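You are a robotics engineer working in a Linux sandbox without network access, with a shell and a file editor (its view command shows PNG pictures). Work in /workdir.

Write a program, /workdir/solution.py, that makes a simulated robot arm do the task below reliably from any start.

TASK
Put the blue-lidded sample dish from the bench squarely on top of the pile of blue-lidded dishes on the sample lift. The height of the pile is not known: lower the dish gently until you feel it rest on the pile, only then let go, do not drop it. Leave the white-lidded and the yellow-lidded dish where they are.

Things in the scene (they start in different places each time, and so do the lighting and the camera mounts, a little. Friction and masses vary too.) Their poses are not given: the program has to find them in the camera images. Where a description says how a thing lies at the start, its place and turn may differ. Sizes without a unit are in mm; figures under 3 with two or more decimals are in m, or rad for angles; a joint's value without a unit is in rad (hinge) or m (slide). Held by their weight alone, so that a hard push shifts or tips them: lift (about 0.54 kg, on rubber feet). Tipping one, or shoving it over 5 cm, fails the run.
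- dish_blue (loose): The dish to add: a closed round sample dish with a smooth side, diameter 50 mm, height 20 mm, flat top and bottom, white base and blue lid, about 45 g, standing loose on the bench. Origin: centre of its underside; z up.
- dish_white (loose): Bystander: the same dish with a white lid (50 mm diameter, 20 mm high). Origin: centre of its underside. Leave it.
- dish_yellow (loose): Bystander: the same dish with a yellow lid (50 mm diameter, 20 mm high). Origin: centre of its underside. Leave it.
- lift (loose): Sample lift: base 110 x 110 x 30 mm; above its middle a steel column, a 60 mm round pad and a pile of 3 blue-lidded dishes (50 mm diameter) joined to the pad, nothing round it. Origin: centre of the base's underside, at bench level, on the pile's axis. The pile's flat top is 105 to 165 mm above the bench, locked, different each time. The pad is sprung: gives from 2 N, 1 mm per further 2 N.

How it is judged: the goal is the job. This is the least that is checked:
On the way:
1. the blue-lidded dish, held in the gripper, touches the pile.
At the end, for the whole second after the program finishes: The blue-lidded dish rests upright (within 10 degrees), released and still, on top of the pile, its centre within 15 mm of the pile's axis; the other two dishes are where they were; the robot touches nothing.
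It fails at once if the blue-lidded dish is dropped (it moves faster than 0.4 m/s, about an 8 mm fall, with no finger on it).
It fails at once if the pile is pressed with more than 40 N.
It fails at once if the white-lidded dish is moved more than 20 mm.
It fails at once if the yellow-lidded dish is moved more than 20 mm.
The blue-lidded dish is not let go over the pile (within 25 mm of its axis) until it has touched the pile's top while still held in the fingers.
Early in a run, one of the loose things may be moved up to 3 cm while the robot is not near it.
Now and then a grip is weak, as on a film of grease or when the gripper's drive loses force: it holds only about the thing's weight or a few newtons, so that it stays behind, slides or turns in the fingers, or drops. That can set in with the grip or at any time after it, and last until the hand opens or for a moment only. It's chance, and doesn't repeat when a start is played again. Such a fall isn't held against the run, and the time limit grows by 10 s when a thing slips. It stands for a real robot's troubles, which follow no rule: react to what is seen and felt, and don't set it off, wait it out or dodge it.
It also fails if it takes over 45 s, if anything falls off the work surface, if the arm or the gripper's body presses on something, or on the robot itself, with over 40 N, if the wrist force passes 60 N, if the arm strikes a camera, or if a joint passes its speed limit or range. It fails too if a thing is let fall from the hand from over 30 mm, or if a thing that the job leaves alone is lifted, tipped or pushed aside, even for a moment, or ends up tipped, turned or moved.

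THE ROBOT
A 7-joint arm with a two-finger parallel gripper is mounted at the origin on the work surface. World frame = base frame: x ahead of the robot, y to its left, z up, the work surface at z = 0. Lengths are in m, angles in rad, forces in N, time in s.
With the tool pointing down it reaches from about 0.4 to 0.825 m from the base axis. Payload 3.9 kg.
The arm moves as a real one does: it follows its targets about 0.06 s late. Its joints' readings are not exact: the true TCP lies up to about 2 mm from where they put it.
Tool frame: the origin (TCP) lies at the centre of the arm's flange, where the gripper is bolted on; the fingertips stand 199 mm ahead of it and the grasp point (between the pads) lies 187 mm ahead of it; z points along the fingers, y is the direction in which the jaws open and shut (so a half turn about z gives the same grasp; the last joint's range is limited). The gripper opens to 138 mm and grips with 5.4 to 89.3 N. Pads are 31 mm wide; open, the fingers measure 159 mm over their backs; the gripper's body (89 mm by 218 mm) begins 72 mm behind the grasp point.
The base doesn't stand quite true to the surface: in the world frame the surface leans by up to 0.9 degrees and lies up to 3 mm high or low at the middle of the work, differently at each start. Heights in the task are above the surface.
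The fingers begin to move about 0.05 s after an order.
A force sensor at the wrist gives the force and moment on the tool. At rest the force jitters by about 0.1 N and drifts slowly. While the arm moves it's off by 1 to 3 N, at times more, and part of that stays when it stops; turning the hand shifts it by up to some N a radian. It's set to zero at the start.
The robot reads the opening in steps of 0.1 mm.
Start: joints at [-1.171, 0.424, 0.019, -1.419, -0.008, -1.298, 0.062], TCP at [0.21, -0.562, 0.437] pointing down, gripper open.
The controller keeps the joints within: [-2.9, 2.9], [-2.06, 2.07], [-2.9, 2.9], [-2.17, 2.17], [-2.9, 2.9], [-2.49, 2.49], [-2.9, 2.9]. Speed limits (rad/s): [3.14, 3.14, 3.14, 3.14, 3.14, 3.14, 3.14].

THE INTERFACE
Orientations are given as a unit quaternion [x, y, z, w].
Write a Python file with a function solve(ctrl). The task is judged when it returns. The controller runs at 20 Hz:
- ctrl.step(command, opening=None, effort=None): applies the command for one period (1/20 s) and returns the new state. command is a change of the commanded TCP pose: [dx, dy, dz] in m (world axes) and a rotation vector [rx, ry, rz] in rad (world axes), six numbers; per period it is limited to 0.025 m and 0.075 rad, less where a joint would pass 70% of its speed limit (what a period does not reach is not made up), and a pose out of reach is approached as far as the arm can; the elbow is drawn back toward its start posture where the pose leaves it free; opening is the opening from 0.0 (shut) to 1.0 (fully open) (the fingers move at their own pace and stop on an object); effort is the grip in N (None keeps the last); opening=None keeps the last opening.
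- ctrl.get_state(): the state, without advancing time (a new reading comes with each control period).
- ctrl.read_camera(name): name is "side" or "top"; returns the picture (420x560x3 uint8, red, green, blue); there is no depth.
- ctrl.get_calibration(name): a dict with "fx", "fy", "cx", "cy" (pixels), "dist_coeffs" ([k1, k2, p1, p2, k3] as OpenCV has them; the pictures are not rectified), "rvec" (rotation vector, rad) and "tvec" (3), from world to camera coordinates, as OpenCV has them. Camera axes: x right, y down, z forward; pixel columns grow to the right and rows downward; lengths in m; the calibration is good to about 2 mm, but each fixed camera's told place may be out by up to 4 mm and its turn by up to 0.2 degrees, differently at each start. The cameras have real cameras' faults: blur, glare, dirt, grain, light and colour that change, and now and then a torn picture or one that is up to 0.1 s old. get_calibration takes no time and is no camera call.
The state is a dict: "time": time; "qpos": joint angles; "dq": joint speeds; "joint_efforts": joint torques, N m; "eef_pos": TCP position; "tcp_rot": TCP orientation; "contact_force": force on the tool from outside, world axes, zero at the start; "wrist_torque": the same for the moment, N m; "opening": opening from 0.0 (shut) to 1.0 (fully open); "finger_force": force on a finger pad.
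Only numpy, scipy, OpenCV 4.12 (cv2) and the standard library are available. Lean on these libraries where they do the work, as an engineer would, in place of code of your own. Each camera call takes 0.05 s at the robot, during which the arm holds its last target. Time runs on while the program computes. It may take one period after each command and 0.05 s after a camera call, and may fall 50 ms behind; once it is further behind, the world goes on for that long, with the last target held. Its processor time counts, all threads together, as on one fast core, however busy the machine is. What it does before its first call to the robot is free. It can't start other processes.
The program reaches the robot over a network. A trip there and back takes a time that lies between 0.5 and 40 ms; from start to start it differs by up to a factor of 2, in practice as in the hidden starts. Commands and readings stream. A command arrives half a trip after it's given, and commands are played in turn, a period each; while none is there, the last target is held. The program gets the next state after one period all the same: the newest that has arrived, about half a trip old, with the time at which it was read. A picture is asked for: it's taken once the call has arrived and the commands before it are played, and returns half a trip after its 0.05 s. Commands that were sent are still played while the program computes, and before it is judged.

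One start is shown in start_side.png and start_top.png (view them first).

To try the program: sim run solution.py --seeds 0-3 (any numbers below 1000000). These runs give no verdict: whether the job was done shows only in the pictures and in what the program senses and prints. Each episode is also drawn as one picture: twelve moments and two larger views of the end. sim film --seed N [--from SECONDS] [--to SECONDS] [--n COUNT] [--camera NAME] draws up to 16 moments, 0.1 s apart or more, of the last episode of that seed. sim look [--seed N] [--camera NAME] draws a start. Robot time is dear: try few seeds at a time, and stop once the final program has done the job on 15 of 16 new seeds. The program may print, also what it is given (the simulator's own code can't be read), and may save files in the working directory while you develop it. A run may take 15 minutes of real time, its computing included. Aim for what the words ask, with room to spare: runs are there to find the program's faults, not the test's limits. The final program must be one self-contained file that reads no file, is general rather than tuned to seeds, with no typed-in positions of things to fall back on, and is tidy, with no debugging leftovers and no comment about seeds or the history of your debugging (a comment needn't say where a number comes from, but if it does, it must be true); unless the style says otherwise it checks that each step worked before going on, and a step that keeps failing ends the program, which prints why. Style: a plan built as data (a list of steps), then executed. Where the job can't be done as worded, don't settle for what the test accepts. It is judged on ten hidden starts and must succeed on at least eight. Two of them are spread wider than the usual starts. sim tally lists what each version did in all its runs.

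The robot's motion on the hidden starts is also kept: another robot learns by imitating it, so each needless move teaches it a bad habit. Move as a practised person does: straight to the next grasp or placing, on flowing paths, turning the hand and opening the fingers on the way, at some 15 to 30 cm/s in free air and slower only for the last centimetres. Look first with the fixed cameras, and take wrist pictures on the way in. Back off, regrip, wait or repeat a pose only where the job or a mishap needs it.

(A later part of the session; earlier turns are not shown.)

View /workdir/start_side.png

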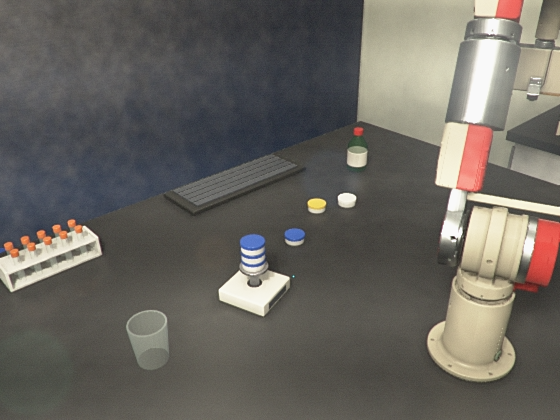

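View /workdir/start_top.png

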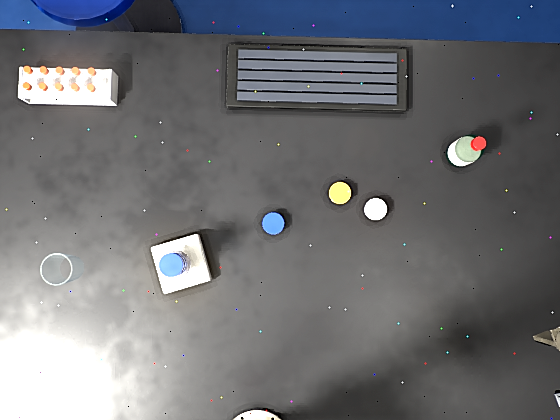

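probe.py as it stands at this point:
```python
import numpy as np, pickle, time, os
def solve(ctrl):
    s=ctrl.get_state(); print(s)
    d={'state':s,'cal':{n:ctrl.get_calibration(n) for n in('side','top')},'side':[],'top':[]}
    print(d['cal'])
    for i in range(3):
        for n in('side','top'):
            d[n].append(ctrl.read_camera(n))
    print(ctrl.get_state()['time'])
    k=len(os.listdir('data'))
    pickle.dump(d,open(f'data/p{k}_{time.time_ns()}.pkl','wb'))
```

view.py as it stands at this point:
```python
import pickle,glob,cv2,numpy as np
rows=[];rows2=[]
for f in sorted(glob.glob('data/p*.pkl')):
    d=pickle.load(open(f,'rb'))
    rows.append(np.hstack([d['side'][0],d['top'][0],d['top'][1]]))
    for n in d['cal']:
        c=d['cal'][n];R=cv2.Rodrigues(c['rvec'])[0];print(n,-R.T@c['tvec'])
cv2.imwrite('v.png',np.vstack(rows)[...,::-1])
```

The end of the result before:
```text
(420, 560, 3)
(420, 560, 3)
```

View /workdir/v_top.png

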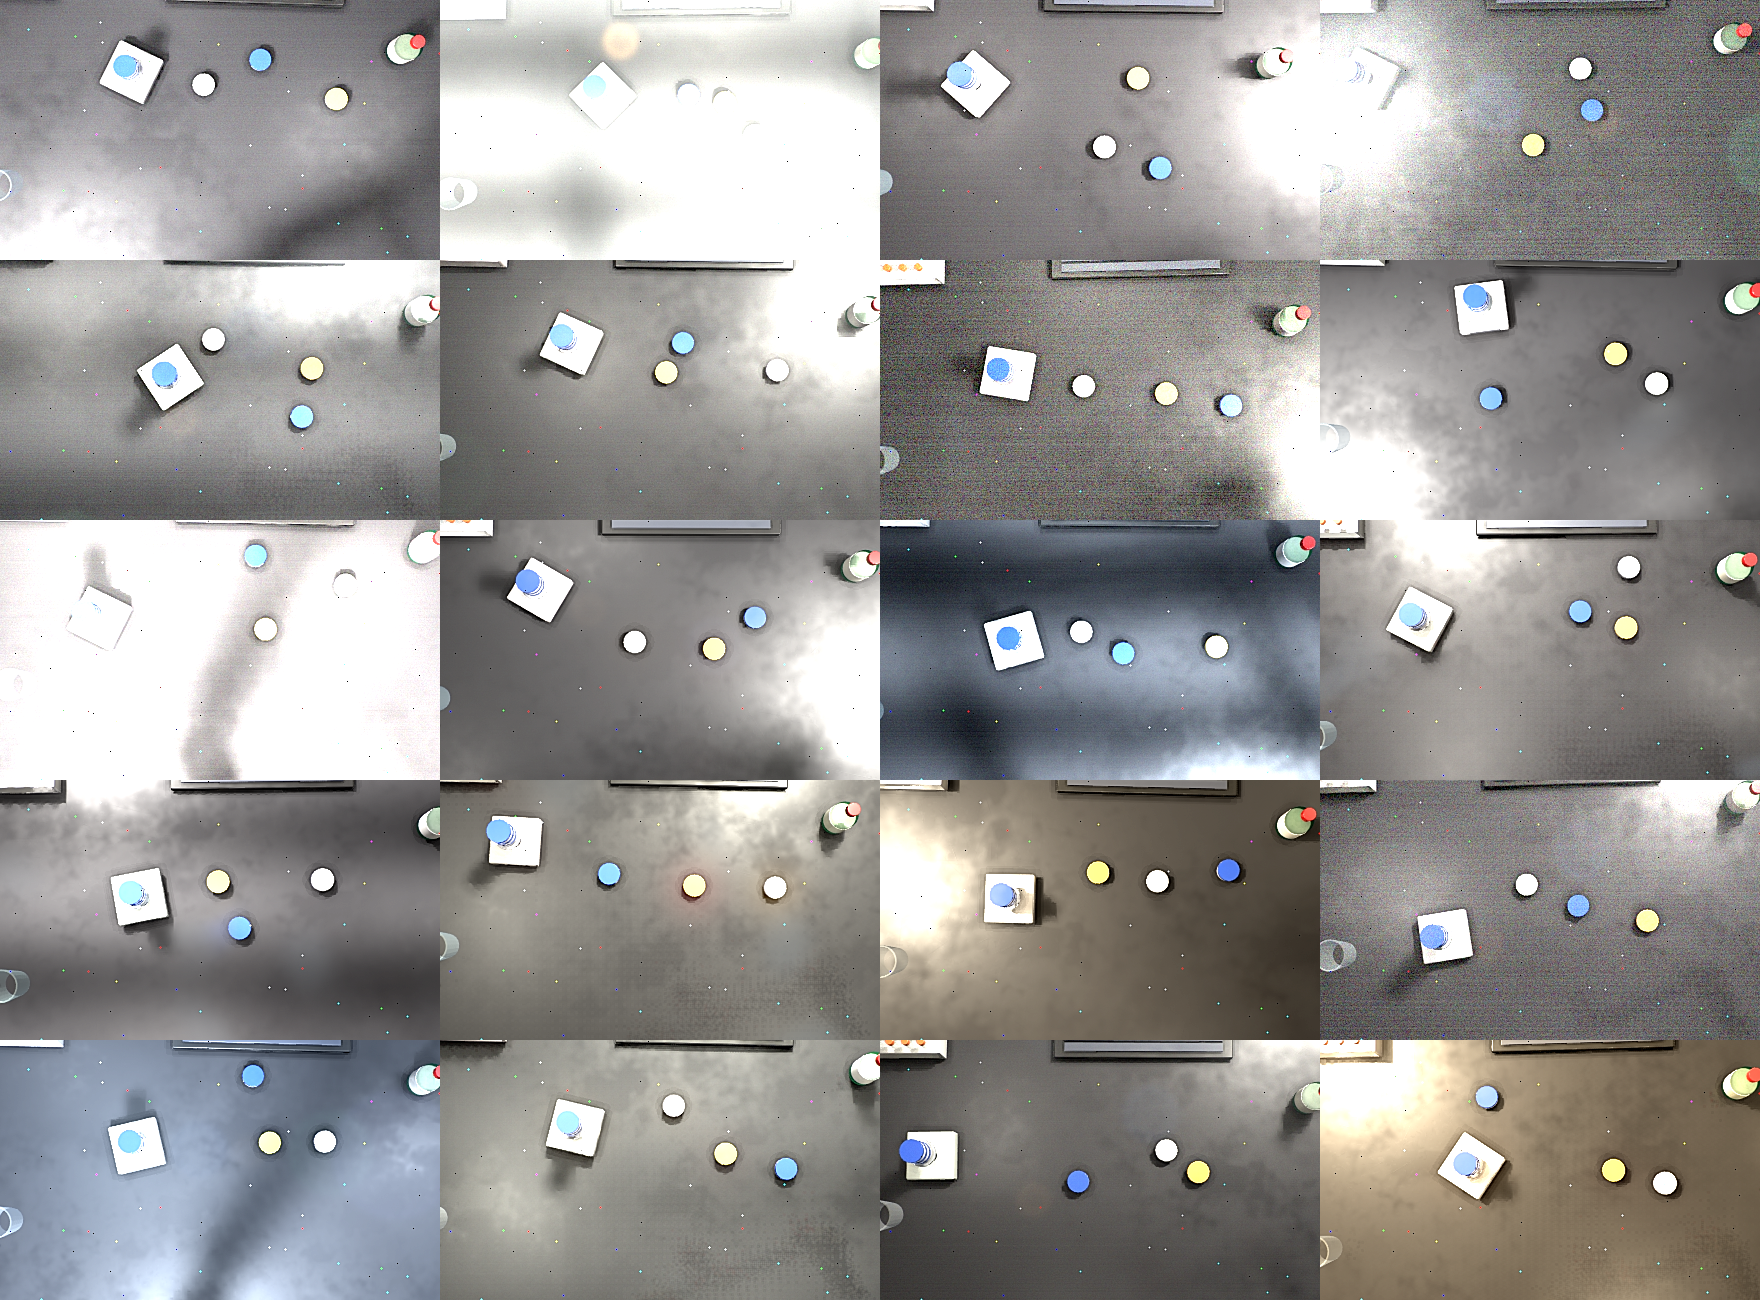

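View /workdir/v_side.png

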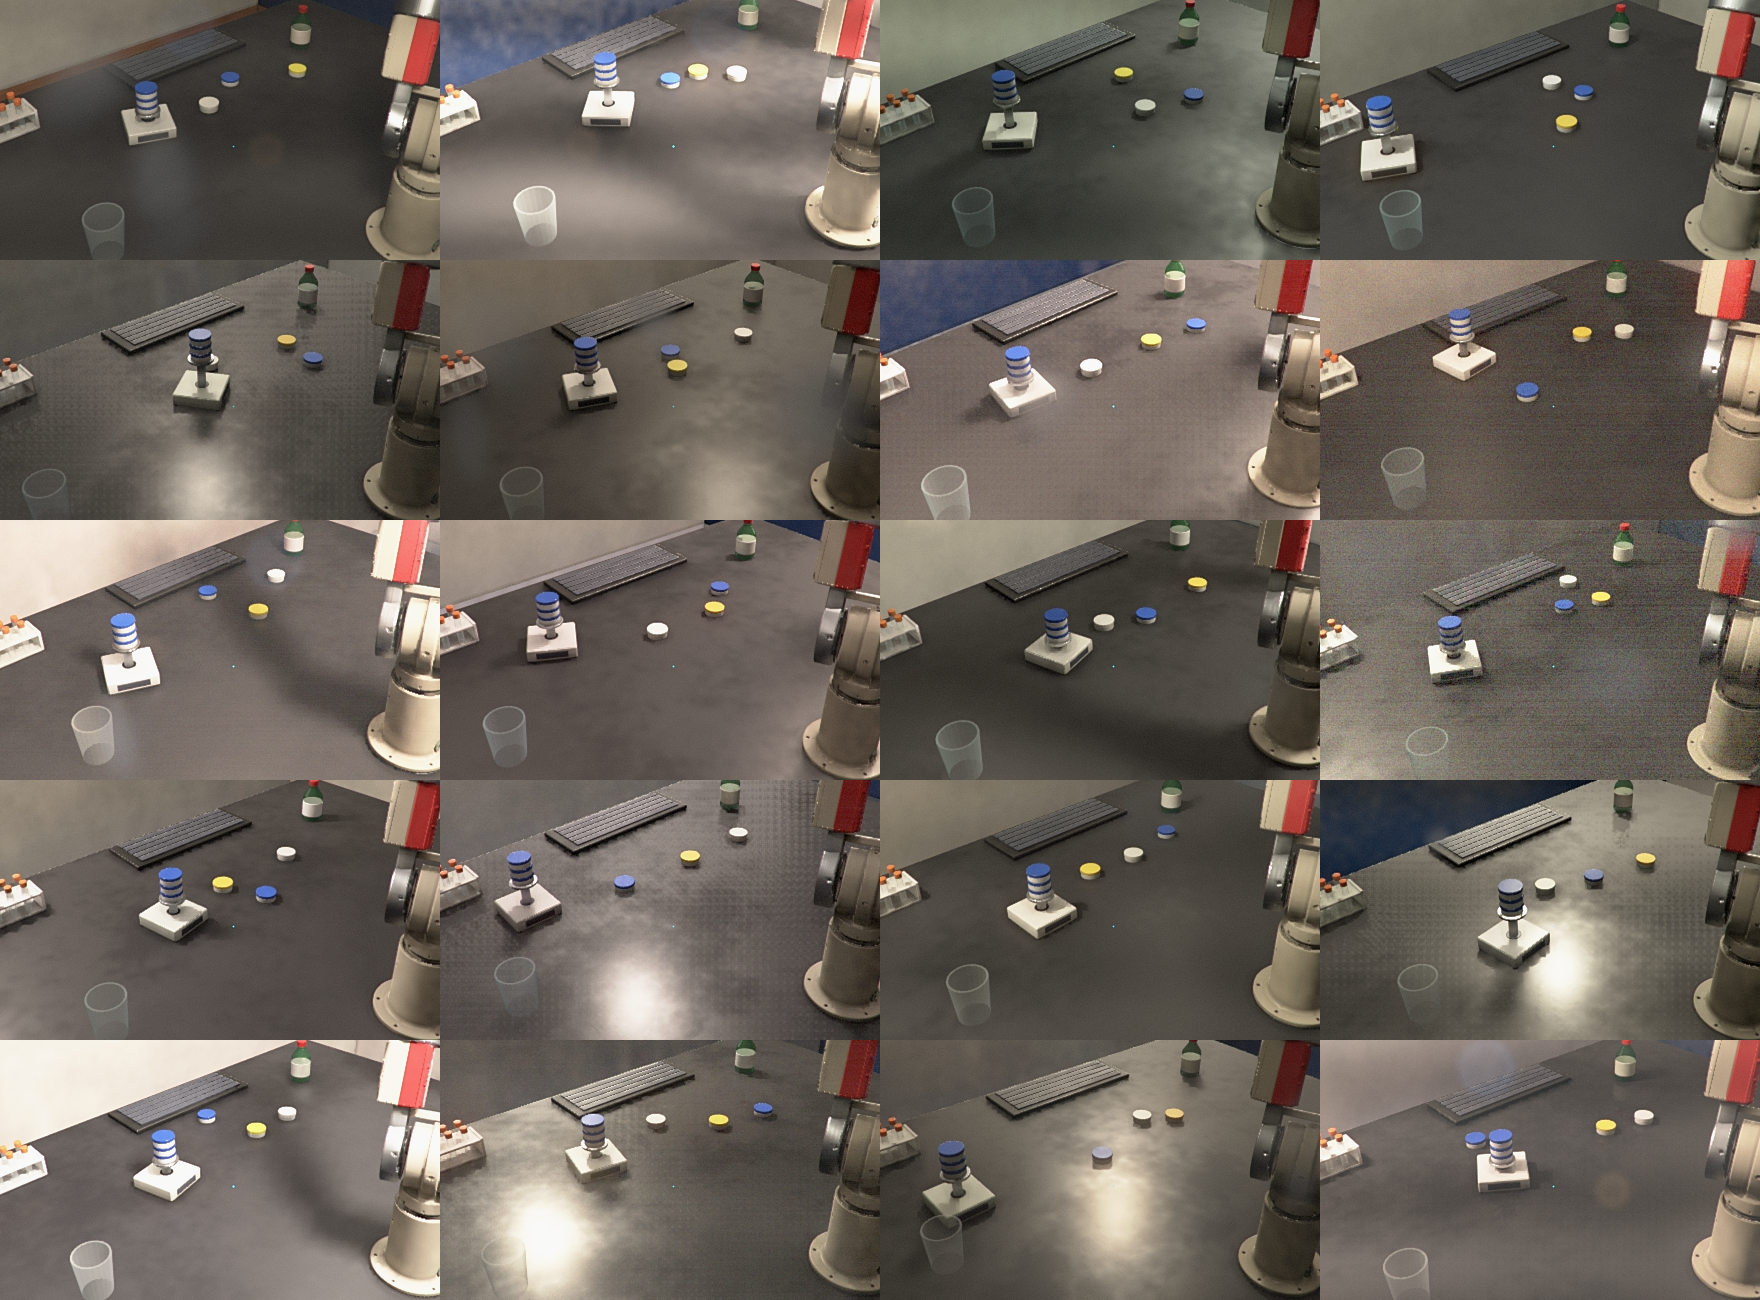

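```bash
cd /workdir; rm data/p*.pkl; cat > probe.py <<'E'
import pickle
def solve(ctrl):
    d={'state':ctrl.get_state(),'cal':{n:ctrl.get_calibration(n) for n in('side','top')},'side':[],'top':[]}
    for i in range(2):
        for n in('side','top'):
            d[n].append(ctrl.read_camera(n))
    tag='%.5f'%d['cal']['top']['tvec'][2]
    pickle.dump(d,open(f'data/t{tag}.pkl','wb')); print('TAG',tag)
E
cat > probe.sh <<'E'
sim run probe.py --seeds $1 | awk '/^seed/{s=$2; sub(":","",s)} /TAG/{system("mv data/t"$2".pkl data/s"s".pkl")}'
E
sh probe.sh 10-29; sh probe.sh 0-3; ls data/*.pkl | wc -l
cat > view.py <<'E'
import pickle,glob,cv2,numpy as np
def L(s): return pickle.load(open(f'data/s{s}.pkl','rb'))
ims=[]
for s,n,x,y in [(16,'side',160,205),(25,'side',215,220),(28,'side',90,220),(28,'side',240,180),(29,'side',180,205),(14,'side',210,190),(11,'top',170,130),(11,'top',280,140),(13,'top',60,120),(18,'top',105,145),(24,'top',140,160),(2,'top',110,135)]:
    ims.append(cv2.resize(L(s)[n][0][y:y+110,x:x+110],None,fx=4,fy=4,interpolation=cv2.INTER_CUBIC))
cv2.imwrite('v.png',np.vstack([np.hstack(ims[i:i+4]) for i in range(0,12,4)])[...,::-1])
E
python3 view.py
```

View /workdir/v.png

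```text
24
```

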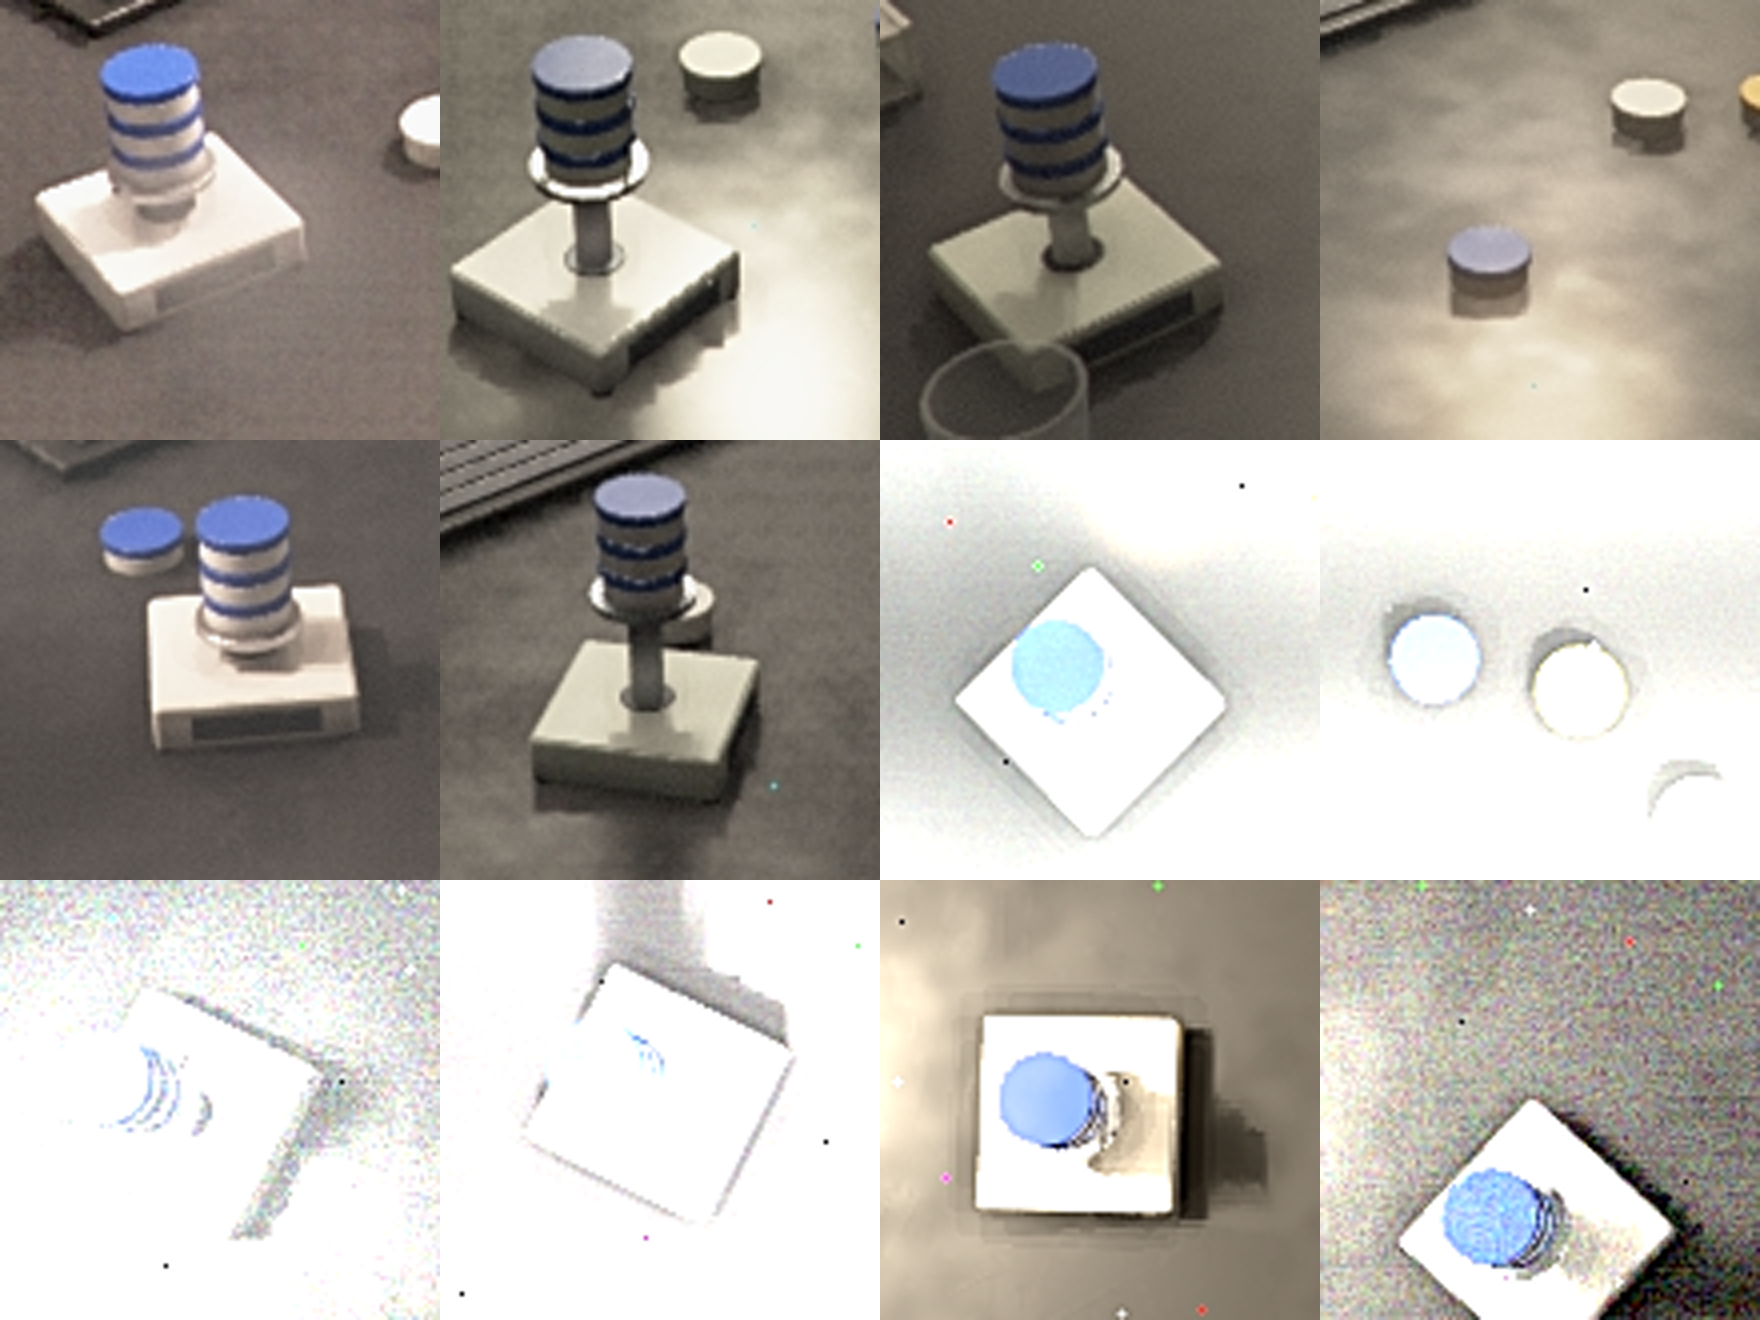

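```bash
cd /workdir; cat > part_vision.py <<'E'
"""Put the blue-lidded dish on the pile of the sample lift.

The two fixed cameras find the things by matching drawn models of them. The arm
then picks the dish, carries it over the pile, lowers it until the wrist feels
the pile, and lets go. PLAN, at the end, lists the steps and their recoveries.
"""
from collections import namedtuple

import cv2
import numpy as np
from scipy.interpolate import BSpline
from scipy.ndimage import maximum_filter
from scipy.optimize import least_squares
from scipy.spatial.transform import Rotation

cv2.setNumThreads(1)

# Things (m)
DISH_RADIUS, DISH_HEIGHT, LID_DEPTH = 0.025, 0.020, 0.007
PAD_RADIUS = 0.030
BASE_HALF, BASE_HEIGHT = 0.055, 0.030
PILE_LOWEST, PILE_HIGHEST = 0.105, 0.165

# Robot (m, s)
PERIOD = 0.05
GRASP_REACH, TIP_BEYOND_GRASP = 0.187, 0.012
FULL_OPENING, FINGER_THICKNESS, PAD_HALF_WIDTH = 0.138, 0.0105, 0.0155
BODY_HALF = np.array([0.0445, 0.109])
BODY_BEHIND_GRASP = 0.072
SEARCH_X, SEARCH_Y = (0.22, 0.86), (-0.52, 0.52)  # the bench within the arm's reach

UP = np.array([0.0, 0.0, 1.0])


class StepFailed(Exception):
    """A step's check did not pass."""


# ------------------------------------------------------------------ models
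# A model is a list of (layer, corner points) of convex solids, in drawing order.
# Every layer has one unknown colour.
BACKGROUND, TOP, SIDE, OTHER_SIDE, IGNORED = range(5)
_ANGLES = np.linspace(0, 2 * np.pi, 32, endpoint=False)
_CIRCLE = np.column_stack([np.cos(_ANGLES), np.sin(_ANGLES), 0 * _ANGLES])


def heading(angle):
    return np.array([np.cos(angle), np.sin(angle), 0.0])


def disc(centre, radius=DISH_RADIUS):
    return centre + radius * _CIRCLE


def rectangle(centre, angle, half_along, half_across):
    along, across = half_along * heading(angle), half_across * heading(angle + np.pi / 2)
    return centre + np.array([along + across, along - across, -along - across, -along + across])


def prism(top_face, depth):
    return np.vstack([top_face, top_face - depth * UP])


def dish_model(top):
    return [(SIDE, prism(disc(top), DISH_HEIGHT)), (TOP, disc(top))]


def blue_model(top, count=1):
    """The blue parts of `count` stacked dishes."""
    solids = []
    for level in reversed(range(count)):
        lid = top - level * DISH_HEIGHT * UP
        solids.append((BACKGROUND, prism(disc(lid, DISH_RADIUS - 0.001), DISH_HEIGHT)))
        solids.append((SIDE, prism(disc(lid), LID_DEPTH)))
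    return solids + [(TOP, disc(top))]


def base_model(centre, yaw, pile_top, eye):
    """The lift's base as seen from `eye`, without what the column and pile hide."""
    face = rectangle(centre, yaw, BASE_HALF, BASE_HALF)
    edges = sorted((face[[i, i - 1]] for i in range(4)),
                   key=lambda edge: np.linalg.norm(edge.mean(0) - eye))
    return [(SIDE, prism(edges[1], BASE_HEIGHT)), (OTHER_SIDE, prism(edges[0], BASE_HEIGHT)),
            (TOP, face), (IGNORED, prism(disc(pile_top, 0.02), pile_top[2] - centre[2])),
            (IGNORED, prism(disc(pile_top, PAD_RADIUS + 0.004), 3.4 * DISH_HEIGHT))]


# ------------------------------------------------------------------ cameras
Match = namedtuple("Match", "pixel fit colour contrast")
NO_MATCH = Match(None, 0.0, np.zeros(1), np.zeros(1))


class Camera:
    """A fixed camera, its latest picture, and the matching of models to it."""

    def __init__(self, ctrl, name):
        cal = ctrl.get_calibration(name)
        self.ctrl, self.name = ctrl, name
        self.matrix = np.array([[cal["fx"], 0, cal["cx"]], [0, cal["fy"], cal["cy"]], [0, 0, 1]])
        self.distortion = np.asarray(cal["dist_coeffs"], float)
        self.told_turn = cv2.Rodrigues(np.asarray(cal["rvec"], float))[0]
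        self.told_eye = -self.told_turn.T @ np.asarray(cal["tvec"], float)
        self.correct(np.zeros(6))
        self.colour = self.blueness = None

    def correct(self, error):
        """Set the pose to the told one plus a shift and a turn."""
        self.eye = self.told_eye + error[:3]
        self.turn = cv2.Rodrigues(error[3:])[0] @ self.told_turn

    def snap(self):
        self.colour = self.ctrl.read_camera(self.name).astype(np.float32)
        self.blueness = self.colour[..., 2:] - self.colour[..., :1]

    def project(self, points):
        local = (points - self.eye) @ self.turn.T
        x, y = local[..., 0] / local[..., 2], local[..., 1] / local[..., 2]
        k1, k2, p1, p2, k3 = self.distortion
        r2 = x * x + y * y
        gain = 1 + r2 * (k1 + r2 * (k2 + r2 * k3))
        bent = np.stack([x * gain + 2 * p1 * x * y + p2 * (r2 + 2 * x * x),
                         y * gain + 2 * p2 * x * y + p1 * (r2 + 2 * y * y)], -1)
        return bent * self.matrix.diagonal()[:2] + self.matrix[:2, 2]

    def at_height(self, pixel, z):
        """The point at height z that is seen at this pixel."""
        flat = cv2.undistortPoints(np.reshape(pixel, (1, 1, 2)), self.matrix, self.distortion)
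        ray = self.turn.T @ np.append(flat, 1.0)
        return self.eye + ray * (z - self.eye[2]) / ray[2]

    def spots(self, image, z, count):
        """The places at height z that look most like a bright lid."""
        cell = 0.004
        xs, ys = np.meshgrid(np.arange(*SEARCH_X, cell), np.arange(*SEARCH_Y, cell))
        grid = np.dstack([xs, ys, np.full_like(xs, z)])
        plan = cv2.remap(image.max(2), self.project(grid).astype(np.float32), None,
                         cv2.INTER_LINEAR, borderMode=cv2.BORDER_REPLICATE)
        radius = np.hypot(*np.mgrid[-9:10, -9:10]) * cell / DISH_RADIUS
        inside, rim = radius < 0.95, (radius > 1.05) & (radius < 1.5)
        score = cv2.filter2D(plan, -1, inside / inside.sum() - rim / rim.sum())
        peaks = score == maximum_filter(score, 9)
        return grid[peaks][np.argsort(-score[peaks])[:count]]

    def draw(self, model):
        """The model's layers as soft masks, and the pixel of their corner."""
        fine, margin = 4, 4
        outlines = [self.project(points) for _, points in model]
        extent = np.vstack([o for o, (layer, _) in zip(outlines, model) if layer != IGNORED])
        corner = np.floor(extent.min(0)).astype(int) - margin
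        size = np.ceil(extent.max(0)).astype(int) + margin + 1 - corner
        labels = np.zeros(size[::-1] * fine, np.uint8)
        for outline, (layer, _) in zip(outlines, model):
            points = np.rint(((outline - corner + 0.5) * fine - 0.5) * 16).astype(np.int32)
            cv2.fillConvexPoly(labels, cv2.convexHull(points), layer, shift=4)
        masks = {}
        for layer in {layer for layer, _ in model} - {BACKGROUND}:
            mask = cv2.resize(np.float32(labels == layer), tuple(size), interpolation=cv2.INTER_AREA)
            masks[layer] = cv2.GaussianBlur(mask, (3, 3), 0.6)
        return masks, corner

    def match(self, image, model, anchor, reach):
        """Slide the model up to `reach` pixels to where it explains the image best.

        Gives the pixel of `anchor` there, the share of the image's variance that is
        explained, and the top face's colour and its contrast with the background.
        """
        masks, corner = self.draw(model)
        ignored = masks.pop(IGNORED, 0.0)
        layers = [masks[layer] for layer in sorted(masks)]
        used = cv2.dilate(np.uint8(sum(layers) > 0.5), np.ones((7, 7), np.uint8)) * (ignored < 0.1) > 0
        low = np.maximum(corner - reach, 0)
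        high = np.minimum(corner + used.shape[::-1] + reach, image.shape[1::-1])
        if np.any(high - low < np.add(used.shape[::-1], 2)) or used.sum() < 30:
            return NO_MATCH
        window = image[low[1]:high[1], low[0]:high[0]]
        design = np.column_stack([np.ones(used.sum())] + [layer[used] for layer in layers])
        kernels = np.zeros((design.shape[1],) + used.shape, np.float32)
        kernels[:, used] = np.linalg.qr(design)[0].T
        explained = variance = 0.0
        for channel in cv2.split(window - window.mean((0, 1))):
            mean, *parts = [cv2.matchTemplate(channel, k, cv2.TM_CCORR) ** 2 for k in kernels]
            explained += sum(parts)
            variance += cv2.matchTemplate(channel ** 2, np.float32(used), cv2.TM_CCORR) - mean
        fit = explained / (variance + 25.0 * used.sum())  # the constant keeps flat areas from fitting
        row, col = np.unravel_index(fit.argmax(), fit.shape)
        if not (0 < row < fit.shape[0] - 1 and 0 < col < fit.shape[1] - 1):
            return NO_MATCH
        shift = low - corner + [col + peak_offset(fit[row, col - 1:col + 2]),
                                row + peak_offset(fit[row - 1:row + 2, col])]
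        patch = window[row:row + used.shape[0], col:col + used.shape[1]][used]
        background, contrast = np.linalg.lstsq(design, patch, rcond=None)[0][:2]
        return Match(self.project(anchor) + shift, float(fit[row, col]), background + contrast, contrast)

    def match_blue(self, model, anchor, reach):
        found = self.match(self.blueness, model, anchor, reach)
        return found if found.fit > 0.5 and found.colour[0] > 12 and found.contrast[0] > 20 else NO_MATCH

    def match_dish(self, top, reach):
        """A dish of any colour."""
        found = self.match(self.colour, dish_model(top), top, reach)
        return found if found.fit > 0.5 and found.contrast.max() > 12 else NO_MATCH

    def hides(self, pile_top, top):
        """Whether the pile overlaps the dish at `top` in the picture."""
        if np.linalg.norm(top[:2] - self.eye[:2]) < np.linalg.norm(pile_top[:2] - self.eye[:2]):
            return False
        pile = cv2.convexHull(np.float32(self.project(prism(disc(pile_top), 3.3 * DISH_HEIGHT))))
        return any(cv2.pointPolygonTest(pile, tuple(p), False) > 0 for p in self.project(disc(top))[::2])


def peak_offset(values):
    """Where the parabola through three values peaks, counted from the middle one."""
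    before, middle, after = values
    return 0.5 * (after - before) / max(2 * middle - before - after, 1e-9)


def gap(a, b):
    """Level distance between two points."""
    return float(np.linalg.norm(a[:2] - b[:2]))


# ------------------------------------------------------------------ scene
# A sighting: a first guess of a point, its pixel in each camera that shows it,
# and its height above the bench with the doubt about that.
Sighting = namedtuple("Sighting", "point pixels height doubt")


class Scene:
    """Where the things are: the centres of the tops of the dishes and of the pile."""

    def __init__(self, ctrl):
        self.side, self.top = Camera(ctrl, "side"), Camera(ctrl, "top")
        self.cameras = (self.side, self.top)
        self.pile = self.dish = None
        self.bystanders = []

    def survey(self):
        """Find everything in a fresh picture from each camera."""
        for camera in self.cameras:
            camera.correct(np.zeros(6))
            camera.snap()
        pile = self.find_pile()
        base = [] if self.top in pile.pixels else [self.find_base(pile)]
        if base:
            pile = pile._replace(point=self.side.at_height(pile.pixels[self.side], base[0][1]))
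            base = [base[0][0]]
        dish = self.find_blue_dish(pile.point)
        others = self.find_bystanders(pile.point, dish.point)
        points = self.adjust([pile, dish] + others, base)
        self.pile, self.dish, self.bystanders = points[0], points[1], list(points[2:])
        self.debug = [pile, dish] + others + base

    def find_pile(self):
        side, top = self.cameras
        middle, spread = (PILE_LOWEST + PILE_HIGHEST) / 2, (PILE_HIGHEST - PILE_LOWEST) / 2

        def from_side(point, reach):
            return side.match_blue(blue_model(point, 3), point, reach)

        seen = max((from_side(p, 9) for p in side.spots(side.blueness, middle, 8)), key=lambda m: m.fit)
        if not seen.fit:
            raise StepFailed("the pile is not seen")
        # The side camera's line of sight says where the top camera must show the lid.
        line = np.array([side.at_height(seen.pixel, z)
                         for z in middle + np.linspace(-1.4, 1.4, 57) * spread])
        line_pixels = top.project(line)
        best, point = NO_MATCH, line[len(line) // 2]
        for guess in line[4::8]:
            lid = top.match_blue(blue_model(guess), guess, 8)
            if lid.fit > max(best.fit, 0.65):
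                misses = np.linalg.norm(line_pixels - lid.pixel, axis=1)
                if misses.min() < 7:
                    best, point = lid, line[misses.argmin()]
        seen = max(seen, from_side(point, 3), key=lambda m: m.fit)
        pixels = {side: seen.pixel, top: best.pixel} if best.fit else {side: seen.pixel}
        return Sighting(point, pixels, middle, spread)

    def find_base(self, pile):
        """The lift's base, which gives the pile's distance when glare hides it from above."""
        side = self.side

        def attempt(height, yaw, reach):
            pile_top = side.at_height(pile.pixels[side], height)
            centre = np.append(pile_top[:2], BASE_HEIGHT)
            return side.match(side.colour, base_model(centre, yaw, pile_top, side.eye), centre, reach), yaw

        heights = np.linspace(PILE_LOWEST - 0.015, PILE_HIGHEST + 0.015, 91)
        feet = np.array([np.append(side.at_height(pile.pixels[side], h)[:2], BASE_HEIGHT) for h in heights])
        height, yaw = pile.height, 0.0
        for turns, reach in ((np.arange(0, 90, 10), 18), (np.arange(-6, 7, 3), 5), ([-1.5, 0, 1.5], 3)):
            seen, yaw = max((attempt(height, yaw + turn, reach) for turn in np.radians(turns)),
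                            key=lambda result: result[0].fit)
            if seen.fit < 0.4:
                raise StepFailed("the lift's base is not seen")
            nearest = np.linalg.norm(side.project(feet) - seen.pixel, axis=1).argmin()
            height = heights[nearest]
        return Sighting(feet[nearest], {side: seen.pixel}, BASE_HEIGHT, 0.001), height

    def find_blue_dish(self, pile_top):
        best_score, best = 0.0, None
        for point in np.vstack([c.spots(c.blueness, DISH_HEIGHT, 5) for c in self.cameras]):
            score, pixels = 0.0, {}
            for camera in self.cameras:
                if camera.hides(pile_top, point):
                    continue
                seen = camera.match_blue(blue_model(point), point, 8)
                score += seen.fit ** 2 * min(seen.colour[0], seen.contrast[0])
                if not seen.fit and camera is self.top:
                    seen = camera.match_dish(point, 7)  # glare may bleach the lid
                if seen.fit:
                    pixels[camera] = seen.pixel
            if score > best_score:
                best_score, best = score, Sighting(point, pixels, DISH_HEIGHT, 0.0005)
        if best is None:
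            raise StepFailed("the blue-lidded dish is not seen")
        return best

    def find_bystanders(self, pile_top, dish_top):
        rated = []
        for point in np.vstack([c.spots(c.colour, DISH_HEIGHT, 12) for c in self.cameras]):
            if gap(point, pile_top) < BASE_HALF + DISH_RADIUS or gap(point, dish_top) < 1.6 * DISH_RADIUS:
                continue
            seen = {c: c.match_dish(point, 6) for c in self.cameras if not c.hides(pile_top, point)}
            pixels = {c: m.pixel for c, m in seen.items() if m.fit}
            if pixels:
                rated.append((sum(m.fit ** 2 for m in seen.values()), Sighting(point, pixels, DISH_HEIGHT, 0.0005)))
        chosen = []
        for _, sighting in sorted(rated, key=lambda pair: -pair[0]):
            if all(gap(sighting.point, other.point) > 1.6 * DISH_RADIUS for other in chosen):
                chosen.append(sighting)
        return chosen[:2]

    def adjust(self, sightings, base):
        """Fit the points, the bench's lean and the cameras' pose errors to all sightings."""
        everything = sightings + base
        start = np.array([s.point for s in everything])
        heights, doubts = np.array([(s.height, s.doubt) for s in everything]).T
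        middle = np.array([np.mean(SEARCH_X), np.mean(SEARCH_Y)])
        spread = np.array(2 * ([0.0025] * 3 + [0.0015] * 3) + [0.002, 0.007, 0.007])
        views = [(c, [i for i, s in enumerate(everything) if c in s.pixels]) for c in self.cameras]

        def residuals(x):
            errors, points = x[:15] * spread, start + 0.003 * x[15:].reshape(-1, 3)
            bench = errors[12] + (points[:, :2] - middle) @ errors[13:]
            parts = [x[:15], (points[:, 2] - bench - heights) / doubts]
            for k, (camera, seen) in enumerate(views):
                camera.correct(errors[6 * k:6 * k + 6])
                pixels = np.reshape([everything[i].pixels[camera] for i in seen], (-1, 2))
                parts.append((camera.project(points[seen]) - pixels).ravel() / 0.4)
            if base:
                parts.append((points[0, :2] - points[-1, :2]) / 0.001)
            return np.concatenate(parts)

        fitted = least_squares(residuals, np.zeros(15 + start.size), loss="soft_l1", f_scale=2.0,
                               ftol=1e-3, max_nfev=12).x
        self.res = residuals(fitted)  # leaves the cameras at their fitted poses
        return (start + 0.003 * fitted[15:].reshape(-1, 3))[:len(sightings)]
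E
cat > off.py <<'E'
import pickle,glob,cv2,numpy as np,time,sys,re
import importlib
V=importlib.import_module(sys.argv[1] if len(sys.argv)>1 else 'part_vision')
np.set_printoptions(precision=1,suppress=True,linewidth=200)
class C:
    def __init__(s,d,i=0): s.d=d;s.i=i
    def get_calibration(s,n): return s.d['cal'][n]
    def read_camera(s,n): return s.d[n][s.i]
ims=[]
for f in sorted(glob.glob('data/s*.pkl'),key=lambda f:int(re.findall(r'\d+',f)[0])):
    d=pickle.load(open(f,'rb'));S=V.Scene(C(d));t=time.process_time()
    try:S.survey()
    except V.StepFailed as e: print(f,e);continue
    t=time.process_time()-t
    S2=V.Scene(C(d,1));S2.survey()
    S3=V.Scene(C(d));fp=S3.find_pile
    def g():
        p=fp();p.pixels.pop(S3.top,None);return p
    S3.find_pile=g
    try:S3.survey();b=(S3.pile-S.pile)*1e3
    except V.StepFailed as e:b=e
    print(f[5:-4],'%.2f'%t,S.pile*1e3,S.dish*1e3,[''.join(c.name[0] for c in s.pixels) for s in S.debug],'rep',(S2.pile-S.pile)*1e3,(S2.dish-S.dish)*1e3,'base',b,'chi %.1f %.1f'%((S.res**2).sum(),abs(S.res).max()))
    row=[]
    for c in S.cameras:
        im=d[c.name][0].copy()
        for p,col in zip([S.pile,S.dish]+S.bystanders,[(255,0,0),(255,0,255),(0,255,0),(0,255,0)]):
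            cv2.polylines(im,[np.int32(c.project(V.disc(p,.035))*16)],True,col,1,cv2.LINE_AA,4)
        row.append(cv2.resize(im[110:350,60:460],None,fx=.75,fy=.75,interpolation=cv2.INTER_AREA))
    ims.append(np.hstack(row))
while len(ims)%3: ims.append(ims[0]*0)
cv2.imwrite('v.png',np.vstack([np.hstack(ims[i:i+3]) for i in range(0,len(ims),3)])[...,::-1])
E
OMP_NUM_THREADS=1 OPENBLAS_NUM_THREADS=1 python3 off.py
```

View /workdir/v.png

```text
s0 1.55 [592.6 211.6 139.7] [ 574.  -114.    18.9] ['st', 'st', 'st', 'st'] rep [-0. -0. -0.] [-0. -0. -0.] base [-6.6  3.3  3.3] chi 4.6 0.9
data/s1.pkl the lift's base is not seen
s2 1.30 [502.7 218.3 147.9] [ 571.1 -188.2   18.7] ['st', 'st', 'st', 'st'] rep [-0.1  0.   0.1] [0.  0.  0.1] base [-3.5  3.3  3.3] chi 3.0 0.7
s3 1.34 [473.1 227.2 143. ] [475.9  74.8  19.3] ['st', 'st', 'st', 'st'] rep [ 0.  -0.  -0.1] [ 0. -0. -0.] base [-0.4  0.9  0.8] chi 1.4 0.4
data/s10.pkl the lift's base is not seen
Traceback (most recent call last):
  File "/workdir/off.py", line 15, in <module>
    S2=V.Scene(C(d,1));S2.survey()
                       ~~~~~~~~~^^
  File "/workdir/part_vision.py", line 243, in survey
    base = [] if self.top in pile.pixels else [self.find_base(pile)]
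                                               ~~~~~~~~~~~~~~^^^^^^
  File "/workdir/part_vision.py", line 294, in find_base
    raise StepFailed("the lift's base is not seen")
part_vision.StepFailed: the lift's base is not seen
```

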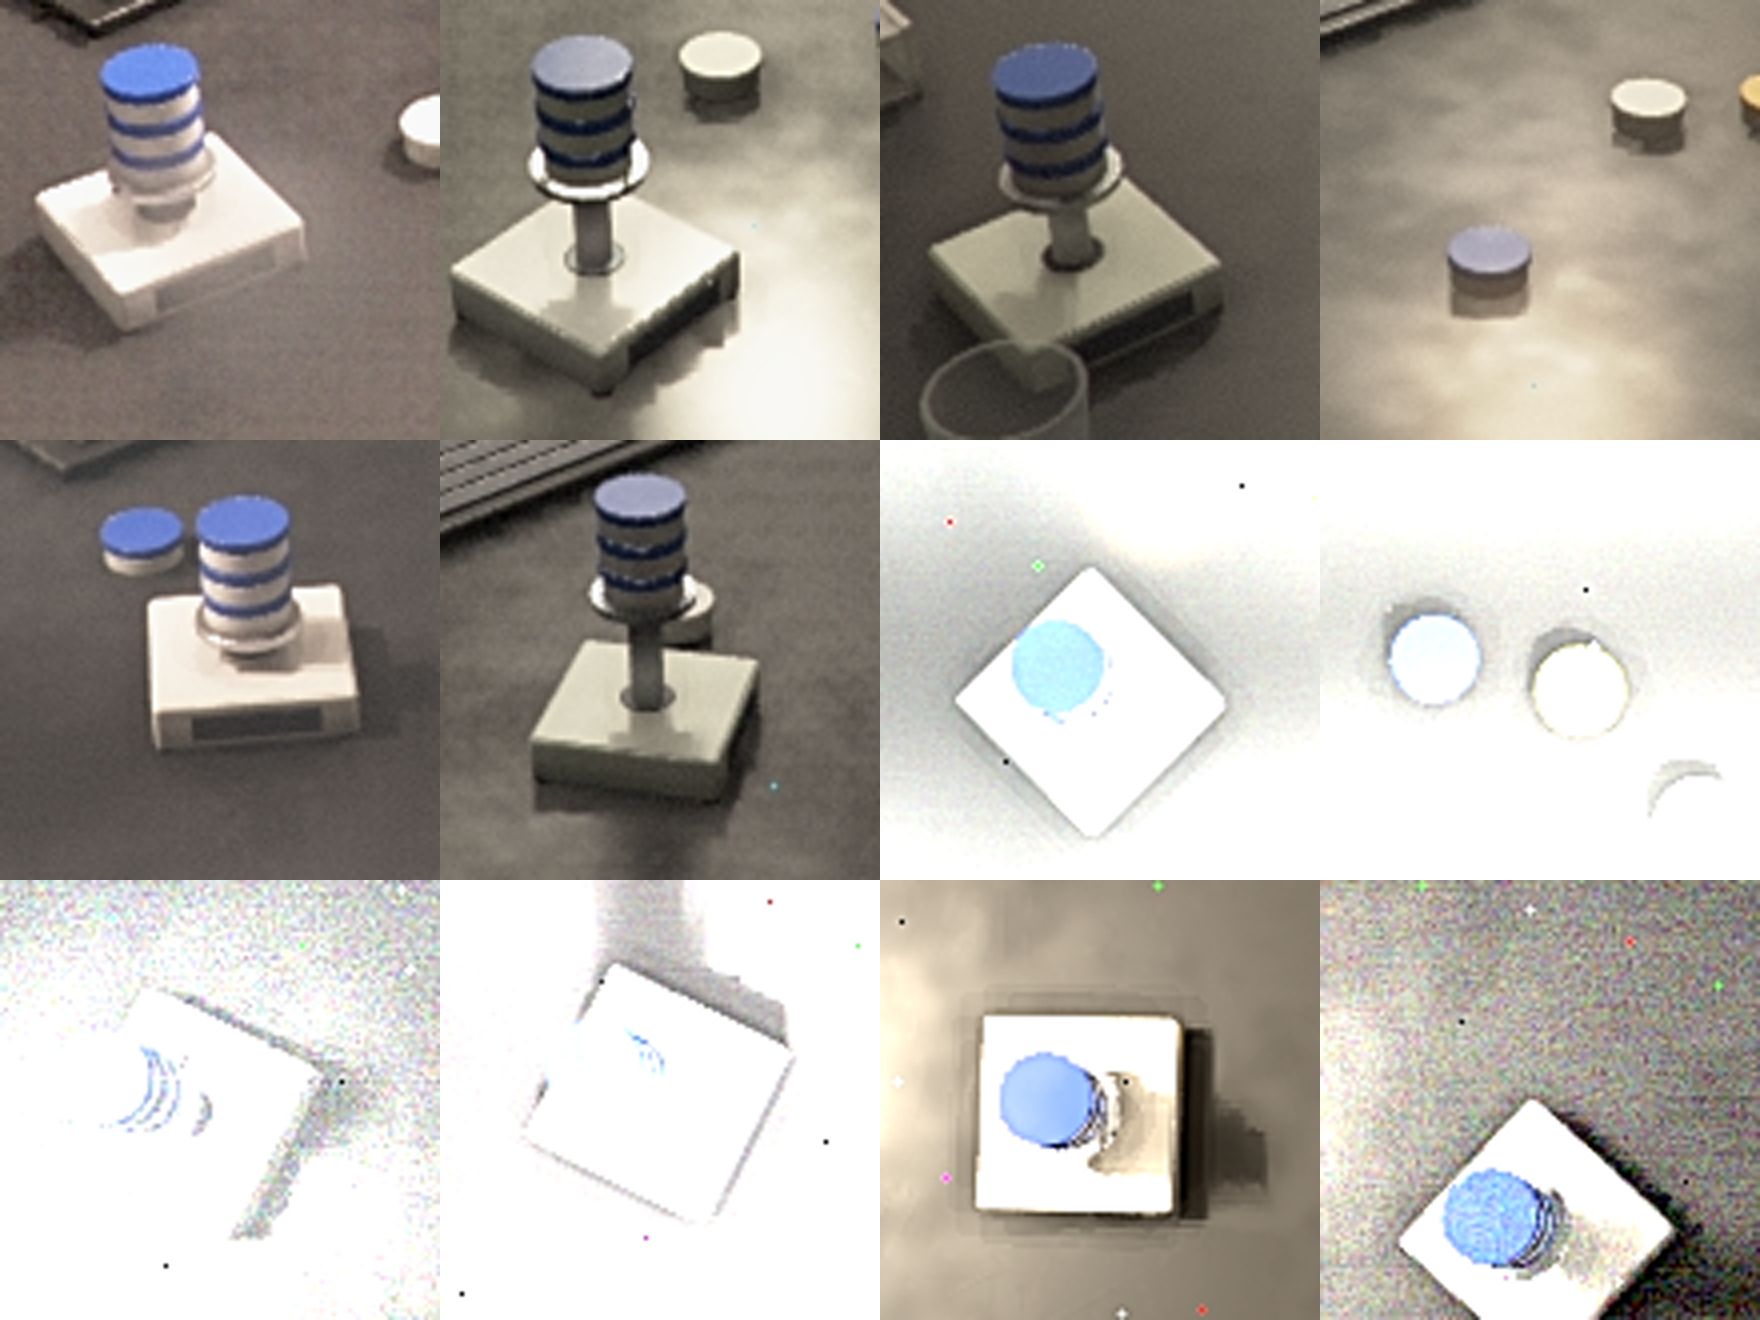

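```bash
cd /workdir; cat > dbg.py <<'E'
import pickle,cv2,numpy as np,cProfile,pstats,sys
import part_vision as V
np.set_printoptions(precision=3,suppress=True,linewidth=200)
class C:
    def __init__(s,d,i=0): s.d=d;s.i=i
    def get_calibration(s,n): return s.d['cal'][n]
    def read_camera(s,n): return s.d[n][s.i]
S=V.Scene(C(pickle.load(open('data/s0.pkl','rb'))))
cProfile.run('S.survey()','pr');pstats.Stats('pr').sort_stats('cumtime').print_stats(16)
for s in (1,10,11,13,18):
    S=V.Scene(C(pickle.load(open(f'data/s{s}.pkl','rb'))))
    for c in S.cameras:c.snap()
    print(s)
    for p in S.side.spots(S.side.blueness,.135,8):
        print(p,S.side.project(p),S.side.match(S.side.blueness,V.blue_model(p,3),p,9))
E
OMP_NUM_THREADS=1 OPENBLAS_NUM_THREADS=1 python3 dbg.py
```

```text
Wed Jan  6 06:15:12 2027    pr

         45817 function calls (45746 primitive calls) in 2.243 seconds

   Ordered by: cumulative time
   List reduced from 310 to 16 due to restriction <16>

   ncalls  tottime  percall  cumtime  percall filename:lineno(function)
        1    0.000    0.000    2.243    2.243 {built-in method builtins.exec}
        1    0.000    0.000    2.243    2.243 <string>:1(<module>)
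        1    0.000    0.000    2.243    2.243 /workdir/part_vision.py:237(survey)
       74    0.057    0.001    1.721    0.023 /workdir/part_vision.py:161(match)
      616    1.549    0.003    1.549    0.003 {matchTemplate}
       40    0.001    0.000    1.273    0.032 /workdir/part_vision.py:198(match_dish)
        1    0.001    0.001    1.145    1.145 /workdir/part_vision.py:318(find_bystanders)
        1    0.001    0.001    0.522    0.522 /workdir/part_vision.py:299(find_blue_dish)
       34    0.000    0.000    0.451    0.013 /workdir/part_vision.py:194(match_blue)
        1    0.001    0.001    0.355    0.355 /workdir/part_vision.py:253(find_pile)
        5    0.005    0.001    0.262    0.052 /workdir/part_vision.py:131(spots)
      810    0.130    0.000    0.148    0.000 /workdir/part_vision.py:115(project)
        9    0.000    0.000    0.143    0.016 /workdir/part_vision.py:257(from_side)
  180/165    0.000    0.000    0.129    0.001 {built-in method builtins.max}
        9    0.000    0.000    0.129    0.014 /workdir/part_vision.py:260(<genexpr>)
        1    0.000    0.000    0.126    0.126 /workdir/part_vision.py:333(adjust)


1
[0.508 0.28  0.135] [181.905 239.123] Match(pixel=array([182.434, 237.464]), fit=0.8715863981461733, colour=array([88.142]), contrast=array([100.01]))
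[ 0.372 -0.152  0.135] [373.062 190.195] Match(pixel=array([372.16 , 190.208]), fit=0.8873120952061309, colour=array([73.915]), contrast=array([80.806]))
[ 0.22  -0.456  0.135] [499.156 169.964] Match(pixel=array([501.951, 174.571]), fit=0.11131967993504889, colour=array([-5.54]), contrast=array([16.726]))
[ 0.244 -0.52   0.135] [502.68  159.519] Match(pixel=array([503.929, 159.72 ]), fit=0.07503048399597599, colour=array([-7.1]), contrast=array([18.266]))
[0.452 0.312 0.135] [184.223 257.038] Match(pixel=array([185.191, 257.184]), fit=0.4167634277934009, colour=array([22.353]), contrast=array([36.216]))
[0.692 0.384 0.135] [ 90.396 224.275] Match(pixel=None, fit=0.0, colour=array([0.]), contrast=array([0.]))
[ 0.684 -0.388  0.135] [340.453 129.079] Match(pixel=None, fit=0.0, colour=array([0.]), contrast=array([0.]))
[ 0.632 -0.432  0.135] [363.78  129.714] Match(pixel=None, fit=0.0, colour=array([0.]), contrast=array([0.]))
10
[0.564 0.184 0.135] [204.905 217.256] Match(pixel=array([205.571, 215.709]), fit=0.8617185850830383, colour=array([70.327]), contrast=array([83.415]))
[0.48  0.012 0.135] [289.605 206.325] Match(pixel=array([289.724, 206.494]), fit=0.8729318793080552, colour=array([64.03]), contrast=array([72.303]))
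[ 0.22  -0.468  0.135] [501.317 183.809] Match(pixel=None, fit=0.0, colour=array([0.]), contrast=array([0.]))
[ 0.24  -0.52   0.135] [504.184 175.043] Match(pixel=array([507.126, 172.659]), fit=0.11903367155636242, colour=array([3.671]), contrast=array([29.274]))
[0.696 0.384 0.135] [ 89.076 224.523] Match(pixel=None, fit=0.0, colour=array([0.]), contrast=array([0.]))
[0.508 0.22  0.135] [206.193 233.833] Match(pixel=array([206.618, 233.915]), fit=0.4349470243445563, colour=array([12.737]), contrast=array([31.435]))
[ 0.296 -0.404  0.135] [460.79  180.667] Match(pixel=None, fit=0.0, colour=array([0.]), contrast=array([0.]))
[ 0.32  -0.456  0.135] [463.556 171.527] Match(pixel=array([462.62 , 166.226]), fit=0.07405839584133832, colour=array([-49.528]), contrast=array([18.765]))
11
[0.596 0.1   0.135] [223.908 188.57 ] Match(pixel=array([224.381, 187.053]), fit=0.9015333684383262, colour=array([114.565]), contrast=array([128.465]))
[0.428 0.052 0.135] [289.096 208.167] Match(pixel=array([289.582, 207.771]), fit=0.8995118411833498, colour=array([78.147]), contrast=array([95.528]))
[ 0.22  -0.428  0.135] [492.193 170.717] Match(pixel=None, fit=0.0, colour=array([0.]), contrast=array([0.]))
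[ 0.26  -0.52   0.135] [496.205 154.736] Match(pixel=array([499.935, 160.567]), fit=0.08617986715367541, colour=array([-17.091]), contrast=array([6.224]))
[0.72  0.38  0.135] [ 82.912 211.567] Match(pixel=None, fit=0.0, colour=array([0.]), contrast=array([0.]))
[0.532 0.144 0.135] [225.355 205.363] Match(pixel=array([225.968, 204.729]), fit=0.3100182552339529, colour=array([25.406]), contrast=array([38.163]))
[0.74  0.5   0.135] [ 21.643 228.813] Match(pixel=array([ 27.843, 222.563]), fit=0.28173869280206776, colour=array([48.487]), contrast=array([70.443]))
[ 0.64  -0.52   0.135] [380.38 116.47] Match(pixel=None, fit=0.0, colour=array([0.]), contrast=array([0.]))
13
[0.632 0.352 0.135] [118.196 231.784] Match(pixel=array([118.114, 231.529]), fit=0.9525926538297017, colour=array([121.76]), contrast=array([127.708]))
[ 0.384 -0.004  0.135] [323.322 220.206] Match(pixel=array([323.216, 219.822]), fit=0.8623518138045106, colour=array([81.862]), contrast=array([89.639]))
[ 0.22  -0.428  0.135] [493.119 187.986] Match(pixel=None, fit=0.0, colour=array([0.]), contrast=array([0.]))
[ 0.26  -0.52   0.135] [497.541 172.128] Match(pixel=array([504.845, 173.169]), fit=0.20921760860823804, colour=array([-16.651]), contrast=array([-8.34]))
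[0.564 0.38  0.135] [120.883 250.372] Match(pixel=array([121.486, 250.589]), fit=0.4498473849775752, colour=array([24.078]), contrast=array([35.493]))
[ 0.244 -0.48   0.135] [495.182 178.611] Match(pixel=None, fit=0.0, colour=array([0.]), contrast=array([0.]))
[ 0.68  -0.408  0.135] [349.038 136.86 ] Match(pixel=None, fit=0.0, colour=array([0.]), contrast=array([0.]))
[ 0.628 -0.448  0.135] [371.191 138.555] Match(pixel=None, fit=0.0, colour=array([0.]), contrast=array([0.]))
18
[0.544 0.252 0.135] [183.019 230.472] Match(pixel=array([182.271, 229.13 ]), fit=0.9236737309228016, colour=array([127.18]), contrast=array([140.207]))
[0.52  0.04  0.135] [267.032 199.702] Match(pixel=array([267.193, 199.844]), fit=0.8995472654240093, colour=array([99.067]), contrast=array([113.561]))
[ 0.22  -0.412  0.135] [487.929 176.541] Match(pixel=None, fit=0.0, colour=array([0.]), contrast=array([0.]))
[0.484 0.284 0.135] [185.993 247.449] Match(pixel=array([185.121, 247.983]), fit=0.39694927133946134, colour=array([29.244]), contrast=array([42.885]))
[ 0.272 -0.52   0.135] [490.93  157.581] Match(pixel=None, fit=0.0, colour=array([0.]), contrast=array([0.]))
[ 0.276 -0.312  0.135] [444.945 182.756] Match(pixel=None, fit=0.0, colour=array([0.]), contrast=array([0.]))
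[ 0.312 -0.376  0.135] [446.85  170.128] Match(pixel=array([445.95 , 165.242]), fit=0.11610576760521239, colour=array([-21.306]), contrast=array([28.666]))
[ 0.296 -0.348  0.135] [446.127 175.539] Match(pixel=None, fit=0.0, colour=array([0.]), contrast=array([0.]))
```

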